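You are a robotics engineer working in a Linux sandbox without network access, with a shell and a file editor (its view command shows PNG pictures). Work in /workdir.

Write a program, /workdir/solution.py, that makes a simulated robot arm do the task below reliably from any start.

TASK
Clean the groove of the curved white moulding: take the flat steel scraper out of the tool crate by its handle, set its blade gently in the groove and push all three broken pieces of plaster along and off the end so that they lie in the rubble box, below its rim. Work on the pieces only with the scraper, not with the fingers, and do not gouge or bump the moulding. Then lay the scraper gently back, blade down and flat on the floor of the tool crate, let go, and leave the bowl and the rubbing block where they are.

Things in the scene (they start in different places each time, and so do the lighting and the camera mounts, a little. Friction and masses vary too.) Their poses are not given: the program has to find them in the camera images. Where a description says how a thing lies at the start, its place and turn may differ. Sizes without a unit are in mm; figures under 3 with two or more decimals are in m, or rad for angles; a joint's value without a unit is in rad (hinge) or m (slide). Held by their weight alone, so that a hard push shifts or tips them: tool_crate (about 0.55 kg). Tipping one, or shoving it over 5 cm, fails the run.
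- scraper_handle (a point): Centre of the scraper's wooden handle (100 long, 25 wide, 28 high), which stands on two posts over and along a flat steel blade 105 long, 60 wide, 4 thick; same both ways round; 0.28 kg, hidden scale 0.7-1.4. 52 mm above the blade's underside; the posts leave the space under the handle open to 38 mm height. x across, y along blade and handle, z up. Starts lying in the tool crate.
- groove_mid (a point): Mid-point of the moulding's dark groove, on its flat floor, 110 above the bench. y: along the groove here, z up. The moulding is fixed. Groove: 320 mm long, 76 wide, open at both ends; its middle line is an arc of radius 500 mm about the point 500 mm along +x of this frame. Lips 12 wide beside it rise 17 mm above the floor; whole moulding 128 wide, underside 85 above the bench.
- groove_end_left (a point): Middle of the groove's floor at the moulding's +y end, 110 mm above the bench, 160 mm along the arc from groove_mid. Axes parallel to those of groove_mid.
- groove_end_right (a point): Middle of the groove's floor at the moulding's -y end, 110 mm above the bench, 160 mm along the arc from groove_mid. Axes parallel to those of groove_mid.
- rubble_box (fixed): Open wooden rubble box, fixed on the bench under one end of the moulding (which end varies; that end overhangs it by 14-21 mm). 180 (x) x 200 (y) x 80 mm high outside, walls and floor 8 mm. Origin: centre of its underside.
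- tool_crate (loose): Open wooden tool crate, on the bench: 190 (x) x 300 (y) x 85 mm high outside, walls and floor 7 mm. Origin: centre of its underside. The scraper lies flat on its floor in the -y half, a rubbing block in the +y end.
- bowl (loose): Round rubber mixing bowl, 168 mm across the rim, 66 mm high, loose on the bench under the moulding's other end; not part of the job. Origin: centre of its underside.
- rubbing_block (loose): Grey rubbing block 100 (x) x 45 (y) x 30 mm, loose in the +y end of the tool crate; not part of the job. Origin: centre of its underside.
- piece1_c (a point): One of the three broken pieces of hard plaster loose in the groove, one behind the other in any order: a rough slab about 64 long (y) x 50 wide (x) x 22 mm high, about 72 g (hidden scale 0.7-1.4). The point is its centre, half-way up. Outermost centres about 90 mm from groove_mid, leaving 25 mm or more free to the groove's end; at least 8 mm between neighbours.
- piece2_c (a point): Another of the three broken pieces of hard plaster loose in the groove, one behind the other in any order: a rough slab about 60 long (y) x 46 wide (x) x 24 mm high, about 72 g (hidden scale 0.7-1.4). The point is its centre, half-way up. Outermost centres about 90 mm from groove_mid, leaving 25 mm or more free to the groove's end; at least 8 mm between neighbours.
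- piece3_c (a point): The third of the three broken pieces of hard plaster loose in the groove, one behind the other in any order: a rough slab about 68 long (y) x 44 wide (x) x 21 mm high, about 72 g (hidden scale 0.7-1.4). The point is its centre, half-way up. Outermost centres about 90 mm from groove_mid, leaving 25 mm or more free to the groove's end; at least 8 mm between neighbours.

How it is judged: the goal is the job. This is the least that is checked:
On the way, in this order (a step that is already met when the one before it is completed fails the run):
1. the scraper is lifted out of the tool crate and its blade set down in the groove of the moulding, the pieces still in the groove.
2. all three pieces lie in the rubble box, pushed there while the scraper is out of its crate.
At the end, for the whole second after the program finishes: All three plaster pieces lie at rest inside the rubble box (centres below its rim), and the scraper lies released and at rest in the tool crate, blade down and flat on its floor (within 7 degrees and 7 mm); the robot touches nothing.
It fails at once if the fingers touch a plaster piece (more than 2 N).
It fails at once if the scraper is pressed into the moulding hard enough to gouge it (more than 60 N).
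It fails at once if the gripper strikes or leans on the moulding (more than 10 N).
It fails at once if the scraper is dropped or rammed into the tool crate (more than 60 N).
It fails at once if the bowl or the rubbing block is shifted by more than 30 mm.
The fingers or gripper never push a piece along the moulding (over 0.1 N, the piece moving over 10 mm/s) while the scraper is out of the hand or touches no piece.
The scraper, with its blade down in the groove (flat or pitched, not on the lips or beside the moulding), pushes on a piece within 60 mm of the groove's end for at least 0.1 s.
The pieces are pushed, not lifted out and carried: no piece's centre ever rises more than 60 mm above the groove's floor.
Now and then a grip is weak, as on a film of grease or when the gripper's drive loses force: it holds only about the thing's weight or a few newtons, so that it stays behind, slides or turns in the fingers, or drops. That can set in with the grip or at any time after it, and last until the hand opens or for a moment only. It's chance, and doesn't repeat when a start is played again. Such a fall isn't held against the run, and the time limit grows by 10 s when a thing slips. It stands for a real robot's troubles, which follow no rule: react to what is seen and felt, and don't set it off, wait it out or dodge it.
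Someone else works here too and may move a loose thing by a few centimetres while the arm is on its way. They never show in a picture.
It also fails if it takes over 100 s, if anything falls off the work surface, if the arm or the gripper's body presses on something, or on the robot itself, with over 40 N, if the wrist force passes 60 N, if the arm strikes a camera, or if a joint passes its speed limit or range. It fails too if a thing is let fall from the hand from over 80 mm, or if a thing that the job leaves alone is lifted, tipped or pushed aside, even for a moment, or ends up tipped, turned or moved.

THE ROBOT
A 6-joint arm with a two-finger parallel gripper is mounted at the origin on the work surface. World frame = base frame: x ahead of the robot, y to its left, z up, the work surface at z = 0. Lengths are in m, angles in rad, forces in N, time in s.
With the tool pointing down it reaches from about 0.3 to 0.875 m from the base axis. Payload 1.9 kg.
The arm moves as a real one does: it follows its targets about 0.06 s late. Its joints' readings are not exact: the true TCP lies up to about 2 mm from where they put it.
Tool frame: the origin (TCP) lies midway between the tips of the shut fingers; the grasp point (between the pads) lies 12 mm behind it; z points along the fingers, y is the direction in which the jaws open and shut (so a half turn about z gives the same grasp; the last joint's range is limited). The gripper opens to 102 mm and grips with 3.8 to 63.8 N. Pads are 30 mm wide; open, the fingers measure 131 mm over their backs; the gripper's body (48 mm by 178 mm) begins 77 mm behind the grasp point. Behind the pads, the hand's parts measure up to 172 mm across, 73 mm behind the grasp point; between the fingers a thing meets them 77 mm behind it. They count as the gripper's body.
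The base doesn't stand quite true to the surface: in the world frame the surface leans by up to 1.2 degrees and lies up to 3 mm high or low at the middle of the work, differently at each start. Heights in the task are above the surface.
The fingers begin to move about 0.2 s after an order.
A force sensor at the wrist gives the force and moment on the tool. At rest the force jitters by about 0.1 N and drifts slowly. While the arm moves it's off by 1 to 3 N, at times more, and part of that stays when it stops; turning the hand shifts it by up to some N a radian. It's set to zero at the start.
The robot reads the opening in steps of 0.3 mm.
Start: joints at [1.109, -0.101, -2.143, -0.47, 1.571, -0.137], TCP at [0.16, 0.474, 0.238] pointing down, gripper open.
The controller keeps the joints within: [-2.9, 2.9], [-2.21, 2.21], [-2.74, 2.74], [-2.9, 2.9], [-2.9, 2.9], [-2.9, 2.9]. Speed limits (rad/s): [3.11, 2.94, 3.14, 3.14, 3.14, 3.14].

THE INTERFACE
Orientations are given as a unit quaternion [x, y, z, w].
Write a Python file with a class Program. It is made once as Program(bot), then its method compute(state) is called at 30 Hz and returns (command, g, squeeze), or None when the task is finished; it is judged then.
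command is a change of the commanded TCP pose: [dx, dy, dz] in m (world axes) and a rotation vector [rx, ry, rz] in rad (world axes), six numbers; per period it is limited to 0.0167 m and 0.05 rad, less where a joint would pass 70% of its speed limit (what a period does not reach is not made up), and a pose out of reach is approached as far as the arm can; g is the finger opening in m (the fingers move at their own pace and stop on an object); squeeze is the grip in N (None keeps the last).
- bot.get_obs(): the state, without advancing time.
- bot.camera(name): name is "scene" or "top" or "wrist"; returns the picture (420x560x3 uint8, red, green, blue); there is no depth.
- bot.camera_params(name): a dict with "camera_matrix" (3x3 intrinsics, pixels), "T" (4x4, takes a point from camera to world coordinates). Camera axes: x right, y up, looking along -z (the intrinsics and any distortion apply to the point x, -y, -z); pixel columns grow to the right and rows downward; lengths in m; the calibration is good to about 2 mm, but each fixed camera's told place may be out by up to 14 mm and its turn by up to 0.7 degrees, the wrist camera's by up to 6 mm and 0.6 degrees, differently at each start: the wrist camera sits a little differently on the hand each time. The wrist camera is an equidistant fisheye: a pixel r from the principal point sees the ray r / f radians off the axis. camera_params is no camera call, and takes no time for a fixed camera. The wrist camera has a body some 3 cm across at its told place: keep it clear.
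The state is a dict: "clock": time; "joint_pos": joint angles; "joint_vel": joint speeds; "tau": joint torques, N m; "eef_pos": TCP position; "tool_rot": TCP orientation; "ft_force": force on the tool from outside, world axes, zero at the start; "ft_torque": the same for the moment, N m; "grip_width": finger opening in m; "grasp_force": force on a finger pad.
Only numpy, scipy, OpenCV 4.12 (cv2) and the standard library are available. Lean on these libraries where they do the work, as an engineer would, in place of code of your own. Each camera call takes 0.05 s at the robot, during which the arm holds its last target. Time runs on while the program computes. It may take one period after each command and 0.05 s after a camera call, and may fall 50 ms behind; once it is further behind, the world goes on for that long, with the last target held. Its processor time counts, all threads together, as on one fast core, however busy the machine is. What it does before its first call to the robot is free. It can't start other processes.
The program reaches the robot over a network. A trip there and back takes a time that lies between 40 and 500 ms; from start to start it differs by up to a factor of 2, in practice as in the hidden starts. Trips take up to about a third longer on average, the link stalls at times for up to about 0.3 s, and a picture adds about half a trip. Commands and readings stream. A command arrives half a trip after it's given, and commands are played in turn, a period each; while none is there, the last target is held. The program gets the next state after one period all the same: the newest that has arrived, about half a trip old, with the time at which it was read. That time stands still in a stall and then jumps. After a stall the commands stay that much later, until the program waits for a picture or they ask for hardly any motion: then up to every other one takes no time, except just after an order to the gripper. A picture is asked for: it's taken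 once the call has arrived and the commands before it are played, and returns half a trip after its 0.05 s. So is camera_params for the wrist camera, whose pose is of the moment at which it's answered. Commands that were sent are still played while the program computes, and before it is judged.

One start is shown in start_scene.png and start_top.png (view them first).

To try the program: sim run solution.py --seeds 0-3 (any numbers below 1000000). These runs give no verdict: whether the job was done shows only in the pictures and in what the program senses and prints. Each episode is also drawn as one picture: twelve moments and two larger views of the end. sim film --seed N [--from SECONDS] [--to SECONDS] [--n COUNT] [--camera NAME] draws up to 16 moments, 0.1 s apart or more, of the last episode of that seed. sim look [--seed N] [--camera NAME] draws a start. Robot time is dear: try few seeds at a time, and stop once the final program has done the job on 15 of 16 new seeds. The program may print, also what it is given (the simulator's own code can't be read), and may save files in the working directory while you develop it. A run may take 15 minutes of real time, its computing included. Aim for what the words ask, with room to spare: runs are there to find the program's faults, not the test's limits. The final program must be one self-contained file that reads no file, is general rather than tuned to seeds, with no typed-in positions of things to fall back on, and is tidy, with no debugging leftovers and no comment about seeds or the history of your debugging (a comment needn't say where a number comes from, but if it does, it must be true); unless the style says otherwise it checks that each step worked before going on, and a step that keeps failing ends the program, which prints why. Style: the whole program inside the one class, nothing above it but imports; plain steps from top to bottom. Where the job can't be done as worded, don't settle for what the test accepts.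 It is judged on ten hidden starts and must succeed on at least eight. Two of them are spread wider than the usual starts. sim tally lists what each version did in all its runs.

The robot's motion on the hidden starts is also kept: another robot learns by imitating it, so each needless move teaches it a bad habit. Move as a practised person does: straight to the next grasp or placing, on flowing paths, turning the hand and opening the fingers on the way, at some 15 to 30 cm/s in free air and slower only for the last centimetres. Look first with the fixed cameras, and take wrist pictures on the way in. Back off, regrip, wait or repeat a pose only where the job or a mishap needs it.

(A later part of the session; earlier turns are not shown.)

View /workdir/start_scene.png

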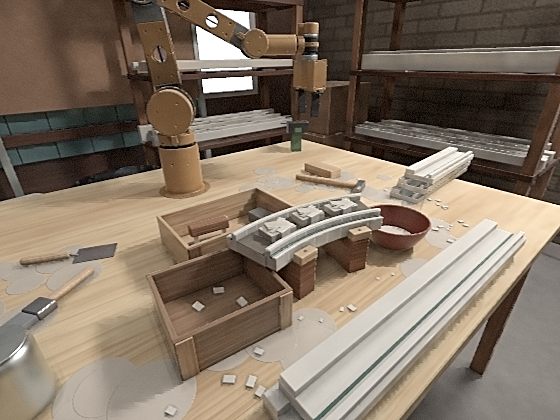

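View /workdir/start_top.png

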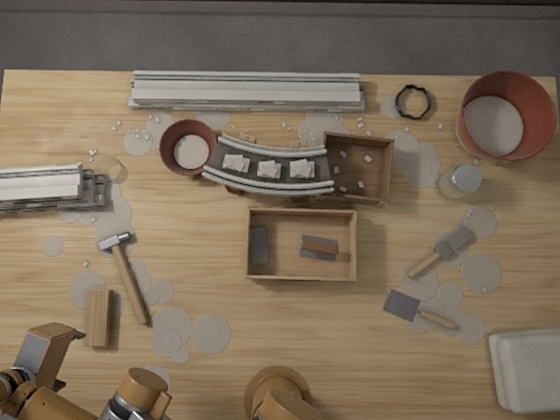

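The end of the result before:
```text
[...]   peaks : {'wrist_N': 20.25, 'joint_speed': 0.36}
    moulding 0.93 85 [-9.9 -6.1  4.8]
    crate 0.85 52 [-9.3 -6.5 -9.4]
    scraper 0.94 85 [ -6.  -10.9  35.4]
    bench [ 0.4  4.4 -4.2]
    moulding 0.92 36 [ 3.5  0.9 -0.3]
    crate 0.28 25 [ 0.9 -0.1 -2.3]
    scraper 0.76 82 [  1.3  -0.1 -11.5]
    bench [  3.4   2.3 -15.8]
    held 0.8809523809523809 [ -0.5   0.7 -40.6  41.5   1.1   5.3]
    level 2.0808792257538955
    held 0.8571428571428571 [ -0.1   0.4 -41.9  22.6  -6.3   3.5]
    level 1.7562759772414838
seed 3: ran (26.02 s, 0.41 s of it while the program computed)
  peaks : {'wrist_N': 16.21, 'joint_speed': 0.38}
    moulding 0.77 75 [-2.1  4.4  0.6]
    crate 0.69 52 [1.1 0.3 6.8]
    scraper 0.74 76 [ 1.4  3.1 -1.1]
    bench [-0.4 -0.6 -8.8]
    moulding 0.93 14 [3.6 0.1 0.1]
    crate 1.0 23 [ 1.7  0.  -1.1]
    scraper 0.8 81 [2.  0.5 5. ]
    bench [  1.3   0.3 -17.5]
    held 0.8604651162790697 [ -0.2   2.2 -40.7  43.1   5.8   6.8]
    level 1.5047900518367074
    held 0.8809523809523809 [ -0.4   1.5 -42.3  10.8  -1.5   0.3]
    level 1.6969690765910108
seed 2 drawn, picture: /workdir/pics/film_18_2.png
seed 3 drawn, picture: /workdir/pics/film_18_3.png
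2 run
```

View /workdir/pics/film_18_2.png

```bash
cd /workdir; cat > show.py <<'E'
import pickle,sys,cv2,numpy as np
L=[]
for s in sys.argv[1:]:
    for p in pickle.load(open(f'data/r{s}.pkl','rb'))['pics'][2:]:
        im=p['rgb'][:340,:,::-1].copy();cv2.putText(im,f"{s} t={p['t']:.1f}",(5,20),0,.6,(0,0,255),2);L.append(im)
while len(L)%3:L.append(L[0]*0)
cv2.imwrite('m1.png',np.vstack([np.hstack(L[i:i+3]) for i in range(0,len(L),3)]))
E
cat > log.py <<'E'
import pickle,sys,numpy as np
d=pickle.load(open(f'data/r{sys.argv[1]}.pkl','rb'));a,b,n=map(float,sys.argv[2:5])
for st,T,ph in d['log'][::int(n)]:
    if a<=st['clock']<=b: print('%.2f %s p %.0f %.0f %.1f tz %.1f F %.1f %.1f %.1f M %.2f %.2f %.2f w %.1f g %.0f'%(st['clock'],ph[-16:],*st['eef_pos']*1e3,T[2,3]*1e3,*st['ft_force'],*st['ft_torque'],st['grip_width']*1e3,st['grasp_force']))
E
python3 show.py 2 3; python3 log.py 2 7 30 4
```

View /workdir/m1.png

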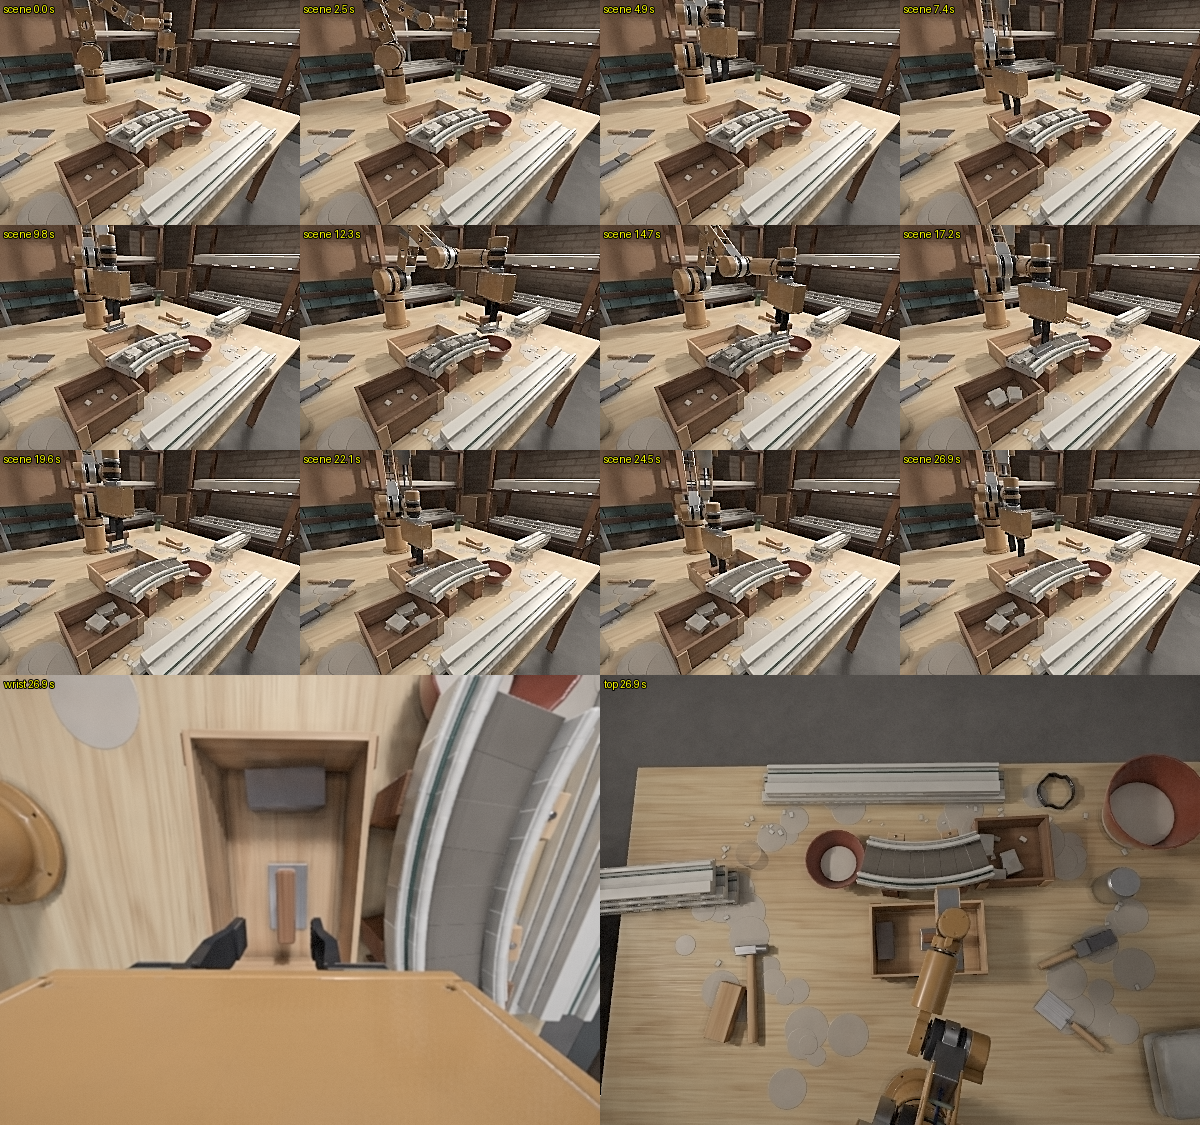

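```text
7.01 pick_up/move p 429 -92 115.9 tz 92.9 F -0.0 0.0 -0.1 M -0.01 0.02 0.01 w 59.9 g 0
7.15 pick_up/move p 429 -92 115.9 tz 79.9 F 0.1 0.1 0.1 M -0.01 0.02 0.00 w 59.9 g 0
7.28 pick_up/move p 430 -93 114.2 tz 70.4 F -0.0 -0.9 1.9 M -0.00 0.02 0.00 w 59.9 g 0
7.42 pick_up/move p 431 -93 100.6 tz 61.1 F 0.3 -1.0 0.3 M -0.01 0.01 0.00 w 59.9 g 0
7.55 pick_up/move p 430 -92 83.1 tz 51.9 F 0.8 -0.1 -0.1 M -0.00 0.02 -0.00 w 59.9 g 0
7.67 pick_up/move p 430 -92 73.0 tz 46.7 F 0.6 -0.4 0.3 M -0.01 0.02 -0.01 w 59.9 g 0
7.82 pick_up/wait p 431 -93 64.4 tz 46.3 F -0.8 -0.1 0.7 M -0.01 0.01 0.01 w 59.9 g 0
7.95 pick_up/wait p 431 -93 55.0 tz 46.3 F -0.8 -0.4 -0.0 M -0.00 0.03 -0.00 w 59.9 g 0
8.08 pick_up/wait p 430 -92 46.6 tz 46.3 F -0.3 0.6 0.2 M -0.00 0.02 0.00 w 59.9 g 0
8.22 pick_up/wait p 430 -92 45.6 tz 46.3 F -0.2 -0.1 -0.1 M -0.01 0.02 0.00 w 59.9 g 0
8.34 pick_up/wait p 431 -93 47.2 tz 46.3 F 0.0 0.1 0.2 M 0.00 0.02 0.00 w 59.9 g 0
8.48 pick_up/wait p 431 -93 47.4 tz 46.3 F 0.1 -0.0 -0.1 M 0.00 0.03 -0.00 w 37.0 g 0
8.61 y_to_groove/move p 431 -93 47.4 tz 46.9 F -0.0 -0.7 -1.3 M -0.14 0.12 0.01 w 24.9 g 30
8.75 y_to_groove/move p 431 -93 47.4 tz 53.4 F -0.1 -0.6 -1.2 M -0.15 0.15 0.02 w 24.9 g 30
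8.88 y_to_groove/move p 431 -92 47.4 tz 72.0 F -0.1 -0.8 -1.0 M -0.15 0.15 0.02 w 24.9 g 30
9.02 y_to_groove/move p 431 -92 47.4 tz 101.7 F 0.4 -0.3 -2.0 M -0.07 -0.04 0.01 w 24.9 g 30
9.14 y_to_groove/move p 430 -92 48.8 tz 135.0 F 0.6 -0.6 -5.1 M -0.01 0.04 0.00 w 24.9 g 30
9.28 y_to_groove/move p 428 -91 60.7 tz 167.5 F 0.3 -0.4 -6.3 M -0.01 0.05 0.00 w 24.9 g 30
9.42 y_to_groove/move p 428 -91 89.0 tz 194.4 F -0.7 1.0 -4.1 M -0.01 0.04 0.00 w 24.9 g 30
9.55 y_to_groove/move p 430 -92 125.0 tz 208.8 F 1.9 -0.3 -5.2 M -0.02 0.03 0.00 w 24.9 g 30
9.68 y_to_groove/move p 432 -90 157.4 tz 211.7 F 0.5 -0.9 -3.4 M -0.08 0.11 0.01 w 24.9 g 30
9.82 y_to_groove/move p 440 -81 190.2 tz 209.9 F -0.8 -2.8 -5.0 M -0.11 0.12 -0.00 w 24.9 g 30
9.94 y_to_groove/move p 456 -63 209.5 tz 207.7 F -0.7 -2.2 -3.7 M -0.07 0.08 0.00 w 24.9 g 30
10.08 y_to_groove/move p 476 -37 215.0 tz 205.6 F -0.1 -0.6 -2.3 M -0.01 -0.02 -0.01 w 24.9 g 30
10.22 y_to_groove/move p 493 -13 211.2 tz 203.4 F -0.0 -0.8 -3.5 M -0.01 0.03 0.01 w 24.9 g 30
10.35 y_to_groove/move p 512 10 208.2 tz 201.1 F 0.3 -0.5 -4.3 M -0.02 0.03 0.01 w 24.9 g 30
10.48 y_to_groove/move p 531 33 206.2 tz 198.8 F -1.1 0.1 -3.9 M -0.02 0.04 0.00 w 24.9 g 30
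10.62 y_to_groove/move p 550 56 204.1 tz 196.5 F 1.1 0.5 -4.9 M -0.02 0.03 0.00 w 24.9 g 30
10.75 y_to_groove/move p 569 80 202.3 tz 194.6 F 1.0 1.0 -3.9 M -0.02 0.02 -0.00 w 24.9 g 30
10.88 y_to_groove/move p 589 104 200.2 tz 193.6 F -1.2 -1.1 -2.4 M -0.02 0.04 -0.01 w 24.9 g 30
11.01 y_to_groove/move p 608 127 198.0 tz 193.3 F 0.5 -0.5 -3.2 M -0.01 0.02 -0.00 w 24.9 g 30
11.72 ep/set_down/move p 644 170 194.1 tz 193.2 F 0.1 -0.1 -3.7 M -0.02 0.03 -0.00 w 24.9 g 30
11.85 ep/set_down/move p 644 170 194.4 tz 189.0 F 0.2 -0.4 -3.6 M -0.01 0.03 -0.01 w 24.9 g 30
11.99 ep/set_down/move p 644 170 194.2 tz 176.2 F -0.0 -0.3 -3.5 M -0.01 0.03 0.00 w 24.9 g 30
12.12 ep/set_down/move p 644 169 193.8 tz 167.5 F 0.2 -0.2 -4.0 M -0.01 0.03 0.00 w 24.9 g 30
12.25 ep/set_down/move p 645 170 192.7 tz 162.1 F 0.7 -0.4 -3.3 M -0.01 0.04 0.00 w 24.9 g 30
12.39 ep/set_down/move p 645 170 181.7 tz 157.9 F 0.3 0.4 -2.8 M -0.00 -0.00 -0.00 w 24.9 g 30
12.53 ep/set_down/move p 643 169 166.8 tz 157.3 F 0.3 -1.1 -5.5 M -0.02 0.05 0.00 w 24.9 g 30
12.66 sweep/set_down p 645 169 163.0 tz 156.6 F 0.2 -0.4 -3.3 M -0.01 0.02 -0.01 w 24.9 g 30
12.79 sweep/set_down p 645 170 159.6 tz 156.0 F 0.5 0.5 -3.4 M -0.01 0.01 -0.00 w 24.9 g 30
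12.93 sweep/set_down p 645 170 157.1 tz 155.3 F -0.2 -0.1 -4.1 M -0.02 0.05 -0.00 w 24.9 g 30
13.05 sweep/set_down p 645 170 157.4 tz 154.6 F 0.1 0.1 -3.8 M -0.02 0.03 -0.00 w 24.9 g 30
13.18 sweep/set_down p 645 170 157.2 tz 154.0 F 0.2 -0.3 -4.0 M -0.02 0.03 -0.01 w 24.9 g 30
13.32 sweep/set_down p 645 170 156.1 tz 153.3 F 0.2 0.2 -3.8 M -0.02 0.04 -0.01 w 24.9 g 30
13.46 sweep/set_down p 645 170 155.4 tz 152.6 F -0.7 -0.2 -1.4 M -0.07 0.29 -0.03 w 24.9 g 30
13.59 sweep p 645 170 155.3 tz 155.4 F -1.9 -0.2 1.2 M -0.13 0.60 -0.05 w 24.9 g 30
13.72 sweep p 646 170 155.1 tz 155.9 F -2.8 0.4 5.6 M -0.16 1.06 -0.09 w 24.9 g 30
13.85 sweep p 646 170 155.0 tz 155.8 F -3.4 0.3 8.2 M -0.14 1.32 -0.12 w 24.9 g 30
13.98 sweep p 646 170 155.2 tz 155.8 F 0.3 0.6 2.1 M -0.07 0.23 -0.02 w 24.9 g 30
14.12 sweep p 644 168 155.2 tz 155.7 F 0.6 0.4 -2.8 M 0.03 0.04 -0.01 w 24.9 g 30
14.26 sweep p 642 163 155.1 tz 155.6 F 0.1 1.0 -2.7 M 0.07 0.03 -0.00 w 24.9 g 30
14.38 sweep p 639 155 155.1 tz 155.5 F 0.8 -0.3 -5.1 M 0.00 0.03 -0.00 w 24.9 g 30
14.53 sweep p 636 144 155.7 tz 155.5 F -1.2 -0.3 -4.7 M 0.04 0.00 0.01 w 24.9 g 30
14.66 sweep p 634 134 156.0 tz 155.4 F 0.3 1.6 -2.7 M 0.05 0.03 0.00 w 24.9 g 30
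14.79 sweep p 631 124 155.9 tz 155.4 F -0.7 0.7 -3.3 M 0.11 0.01 0.00 w 24.9 g 30
14.92 sweep p 628 114 155.8 tz 155.3 F -1.4 0.7 -3.8 M 0.11 0.02 0.00 w 24.9 g 30
15.06 sweep p 626 103 155.8 tz 155.3 F -0.4 -0.2 -3.2 M 0.10 0.03 0.00 w 24.9 g 30
15.19 sweep p 624 93 155.7 tz 155.2 F 0.1 2.2 -4.6 M 0.15 0.03 -0.01 w 24.9 g 30
15.32 sweep p 622 82 155.7 tz 155.2 F -0.6 1.4 -2.8 M 0.15 0.03 -0.00 w 24.9 g 30
15.46 sweep p 620 72 155.6 tz 155.1 F -0.5 0.6 -3.6 M 0.15 0.04 -0.01 w 24.9 g 30
15.58 sweep p 619 62 155.6 tz 155.1 F -0.3 0.9 -3.8 M 0.15 0.05 -0.00 w 24.9 g 30
15.72 sweep p 618 51 155.5 tz 155.1 F 0.8 1.3 -3.3 M 0.15 0.04 -0.00 w 24.9 g 30
15.86 sweep p 617 40 155.5 tz 155.0 F 0.3 0.8 -3.1 M 0.15 0.05 -0.00 w 24.9 g 30
15.98 sweep p 616 30 155.5 tz 155.0 F 0.4 -0.2 -4.0 M 0.15 0.05 0.00 w 24.9 g 30
16.12 sweep p 616 19 155.4 tz 155.0 F -0.9 1.3 -4.4 M 0.12 0.04 -0.00 w 24.9 g 30
16.25 sweep p 616 9 155.4 tz 155.0 F -0.2 0.2 -3.8 M 0.12 0.11 -0.00 w 24.9 g 30
16.38 sweep p 615 -2 155.4 tz 155.0 F 0.2 -0.2 -3.0 M 0.12 0.04 0.00 w 24.9 g 30
16.52 sweep p 615 -13 155.4 tz 155.0 F 0.3 -0.6 -4.3 M 0.12 0.05 0.01 w 24.9 g 30
16.65 sweep p 616 -23 155.8 tz 155.0 F 0.2 0.2 -3.8 M 0.11 0.07 -0.00 w 24.9 g 30
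16.79 sweep p 617 -35 155.7 tz 155.0 F -0.7 -0.0 -3.9 M 0.11 0.06 -0.00 w 24.9 g 30
16.92 sweep p 618 -45 155.4 tz 155.0 F 0.5 -0.8 -2.0 M 0.04 0.05 0.00 w 24.9 g 30
17.05 sweep p 619 -55 155.3 tz 155.0 F 0.3 1.0 -3.5 M 0.06 0.03 -0.00 w 24.9 g 30
17.19 sweep p 620 -67 155.3 tz 155.0 F -1.1 -0.3 -3.8 M 0.04 0.05 -0.00 w 24.9 g 30
17.32 sweep p 622 -77 155.3 tz 155.0 F 0.2 1.4 -3.5 M 0.05 0.05 0.00 w 24.9 g 30
17.45 sweep p 623 -87 155.3 tz 155.0 F 0.3 0.7 -5.3 M 0.04 0.06 0.00 w 24.9 g 30
17.58 sweep p 625 -97 155.3 tz 155.0 F 1.1 0.5 -3.4 M 0.05 0.06 -0.00 w 24.9 g 30
17.72 sweep p 627 -108 155.3 tz 155.0 F -0.0 -0.5 -4.3 M -0.03 0.05 0.00 w 24.9 g 30
17.85 sweep p 630 -118 155.4 tz 155.0 F -0.4 0.8 -3.1 M -0.03 0.02 0.00 w 24.9 g 30
17.99 ry_to_crate/move p 632 -128 155.3 tz 155.1 F -0.3 -0.5 -3.4 M -0.06 0.02 -0.00 w 24.9 g 30
18.12 ry_to_crate/move p 634 -133 155.1 tz 157.5 F 0.6 0.2 -3.7 M -0.06 0.02 0.00 w 24.9 g 30
18.26 ry_to_crate/move p 634 -136 155.3 tz 169.8 F 0.5 0.3 -3.3 M -0.02 0.03 0.01 w 24.9 g 30
18.39 ry_to_crate/move p 635 -136 155.4 tz 194.1 F 0.1 0.5 -3.8 M -0.00 0.02 0.01 w 24.9 g 30
18.52 ry_to_crate/move p 634 -136 155.4 tz 215.5 F 0.2 0.9 -5.0 M -0.02 0.03 -0.00 w 24.9 g 30
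18.66 ry_to_crate/move p 633 -136 162.2 tz 219.3 F -0.0 -0.4 -4.9 M -0.01 0.04 0.01 w 24.9 g 30
18.79 ry_to_crate/move p 633 -136 184.1 tz 219.4 F 1.5 1.5 -3.8 M -0.04 -0.05 -0.00 w 24.9 g 30
18.93 ry_to_crate/move p 624 -133 211.9 tz 219.4 F 1.8 -0.2 -3.3 M -0.08 -0.21 0.00 w 24.9 g 30
19.05 ry_to_crate/move p 597 -124 222.9 tz 219.4 F -1.7 0.4 -3.8 M -0.00 0.06 0.00 w 24.9 g 30
19.19 ry_to_crate/move p 564 -113 221.5 tz 219.4 F -0.6 -0.5 -3.5 M -0.01 0.06 0.01 w 24.9 g 30
19.32 ry_to_crate/move p 534 -103 220.8 tz 219.4 F -0.1 -0.4 -3.5 M -0.01 0.03 -0.00 w 24.9 g 30
19.46 ry_to_crate/move p 504 -93 220.9 tz 219.4 F -0.2 0.2 -5.2 M -0.01 0.05 0.00 w 24.9 g 30
19.58 ry_to_crate/move p 477 -84 221.3 tz 219.4 F -0.3 -0.5 -5.1 M 0.00 0.06 -0.00 w 24.9 g 30
20.88 wn/set_down/move p 429 -67 219.7 tz 218.9 F 0.1 0.1 -4.0 M -0.01 0.03 -0.01 w 24.9 g 30
21.01 wn/set_down/move p 429 -67 219.7 tz 212.4 F 0.1 0.0 -3.9 M -0.01 0.03 0.00 w 24.9 g 30
21.13 wn/set_down/move p 429 -67 219.7 tz 193.9 F -0.1 -0.0 -3.9 M -0.01 0.04 -0.00 w 24.9 g 30
21.27 wn/set_down/move p 429 -67 219.6 tz 168.0 F -0.0 0.5 -3.8 M -0.02 0.02 0.00 w 24.9 g 30
21.41 wn/set_down/move p 430 -67 217.3 tz 141.3 F 0.3 -0.2 -3.0 M -0.02 0.03 0.00 w 24.9 g 30
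21.54 wn/set_down/move p 431 -67 203.3 tz 114.6 F -0.4 -0.3 -3.7 M -0.01 0.03 0.01 w 24.9 g 30
21.68 wn/set_down/move p 430 -67 177.9 tz 88.4 F -1.4 -1.1 -2.8 M -0.01 0.03 -0.00 w 24.9 g 30
21.81 wn/set_down/move p 430 -67 149.9 tz 68.9 F 0.2 -2.0 -5.0 M -0.00 0.03 0.00 w 24.9 g 30
21.94 wn/set_down/move p 431 -67 123.2 tz 60.0 F 0.2 -1.6 -3.0 M -0.01 0.03 -0.00 w 24.9 g 30
22.07 wn/set_down/move p 431 -67 96.6 tz 54.7 F 1.1 -0.3 -2.2 M -0.02 0.02 -0.00 w 24.9 g 30
22.21 wn/set_down/move p 430 -66 71.9 tz 50.8 F 0.3 -0.5 -3.7 M -0.02 0.03 -0.00 w 24.9 g 30
22.34 wn/set_down/move p 430 -66 58.6 tz 50.4 F 0.3 0.2 -4.5 M -0.01 0.05 -0.01 w 24.9 g 30
22.48 ay_down/set_down p 432 -66 56.4 tz 49.7 F 0.1 -0.1 -3.4 M -0.01 0.01 0.00 w 24.9 g 30
22.61 ay_down/set_down p 432 -67 52.7 tz 49.1 F 0.3 -1.0 -3.5 M -0.01 0.03 -0.00 w 24.9 g 30
22.73 ay_down/set_down p 432 -66 50.3 tz 48.4 F -0.1 0.1 -3.9 M -0.01 0.05 -0.00 w 24.9 g 30
22.87 ay_down/set_down p 432 -67 50.9 tz 47.7 F -0.0 0.0 -3.5 M -0.01 0.03 0.00 w 24.9 g 30
23.01 ay_down/set_down p 432 -67 50.2 tz 47.1 F -0.3 0.0 -3.7 M -0.01 0.04 -0.00 w 24.9 g 30
23.13 ay_down/set_down p 432 -66 49.1 tz 46.4 F -0.3 -0.1 -3.3 M -0.01 0.03 0.00 w 24.9 g 30
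23.27 ay_down/set_down p 432 -66 48.3 tz 45.7 F 0.2 -0.0 -3.7 M -0.01 0.02 0.00 w 24.9 g 30
23.40 lay_down/wait p 433 -67 48.1 tz 45.7 F -2.2 1.0 6.2 M 0.35 0.84 0.02 w 24.9 g 30
23.53 lay_down/wait p 433 -67 48.1 tz 45.7 F -3.7 0.9 12.9 M 0.52 1.41 0.02 w 24.9 g 30
23.68 lay_down/wait p 434 -67 48.1 tz 45.7 F -5.2 2.1 19.7 M 0.64 1.95 0.01 w 24.9 g 30
23.81 lay_down/wait p 434 -67 48.0 tz 45.7 F -5.7 2.0 19.7 M 0.65 1.96 0.02 w 24.9 g 30
23.94 lay_down/move p 434 -67 47.4 tz 45.7 F -0.1 -0.6 0.4 M -0.02 0.00 0.00 w 39.1 g 0
24.07 lay_down/move p 433 -67 46.8 tz 48.1 F 0.0 -0.1 0.0 M -0.01 0.02 0.01 w 58.5 g 0
24.21 lay_down/move p 433 -67 46.5 tz 60.5 F 0.1 -0.0 0.4 M -0.00 0.02 0.00 w 59.9 g 0
24.33 lay_down/move p 432 -67 46.3 tz 85.1 F -0.1 -0.0 0.4 M -0.00 0.02 -0.00 w 59.9 g 0
24.47 lay_down/move p 432 -66 46.0 tz 113.0 F 0.2 -0.4 0.3 M -0.01 0.01 -0.00 w 59.9 g 0
24.61 lay_down/move p 430 -66 51.2 tz 130.1 F 0.3 0.0 -1.8 M -0.01 0.02 0.00 w 59.9 g 0
24.74 lay_down/move p 429 -65 69.6 tz 135.5 F -0.2 -0.2 -2.7 M -0.00 0.03 -0.00 w 59.9 g 0
24.88  p 430 -66 100.8 tz 135.7 F 0.4 1.1 0.4 M -0.00 0.03 0.01 w 59.9 g 0
```

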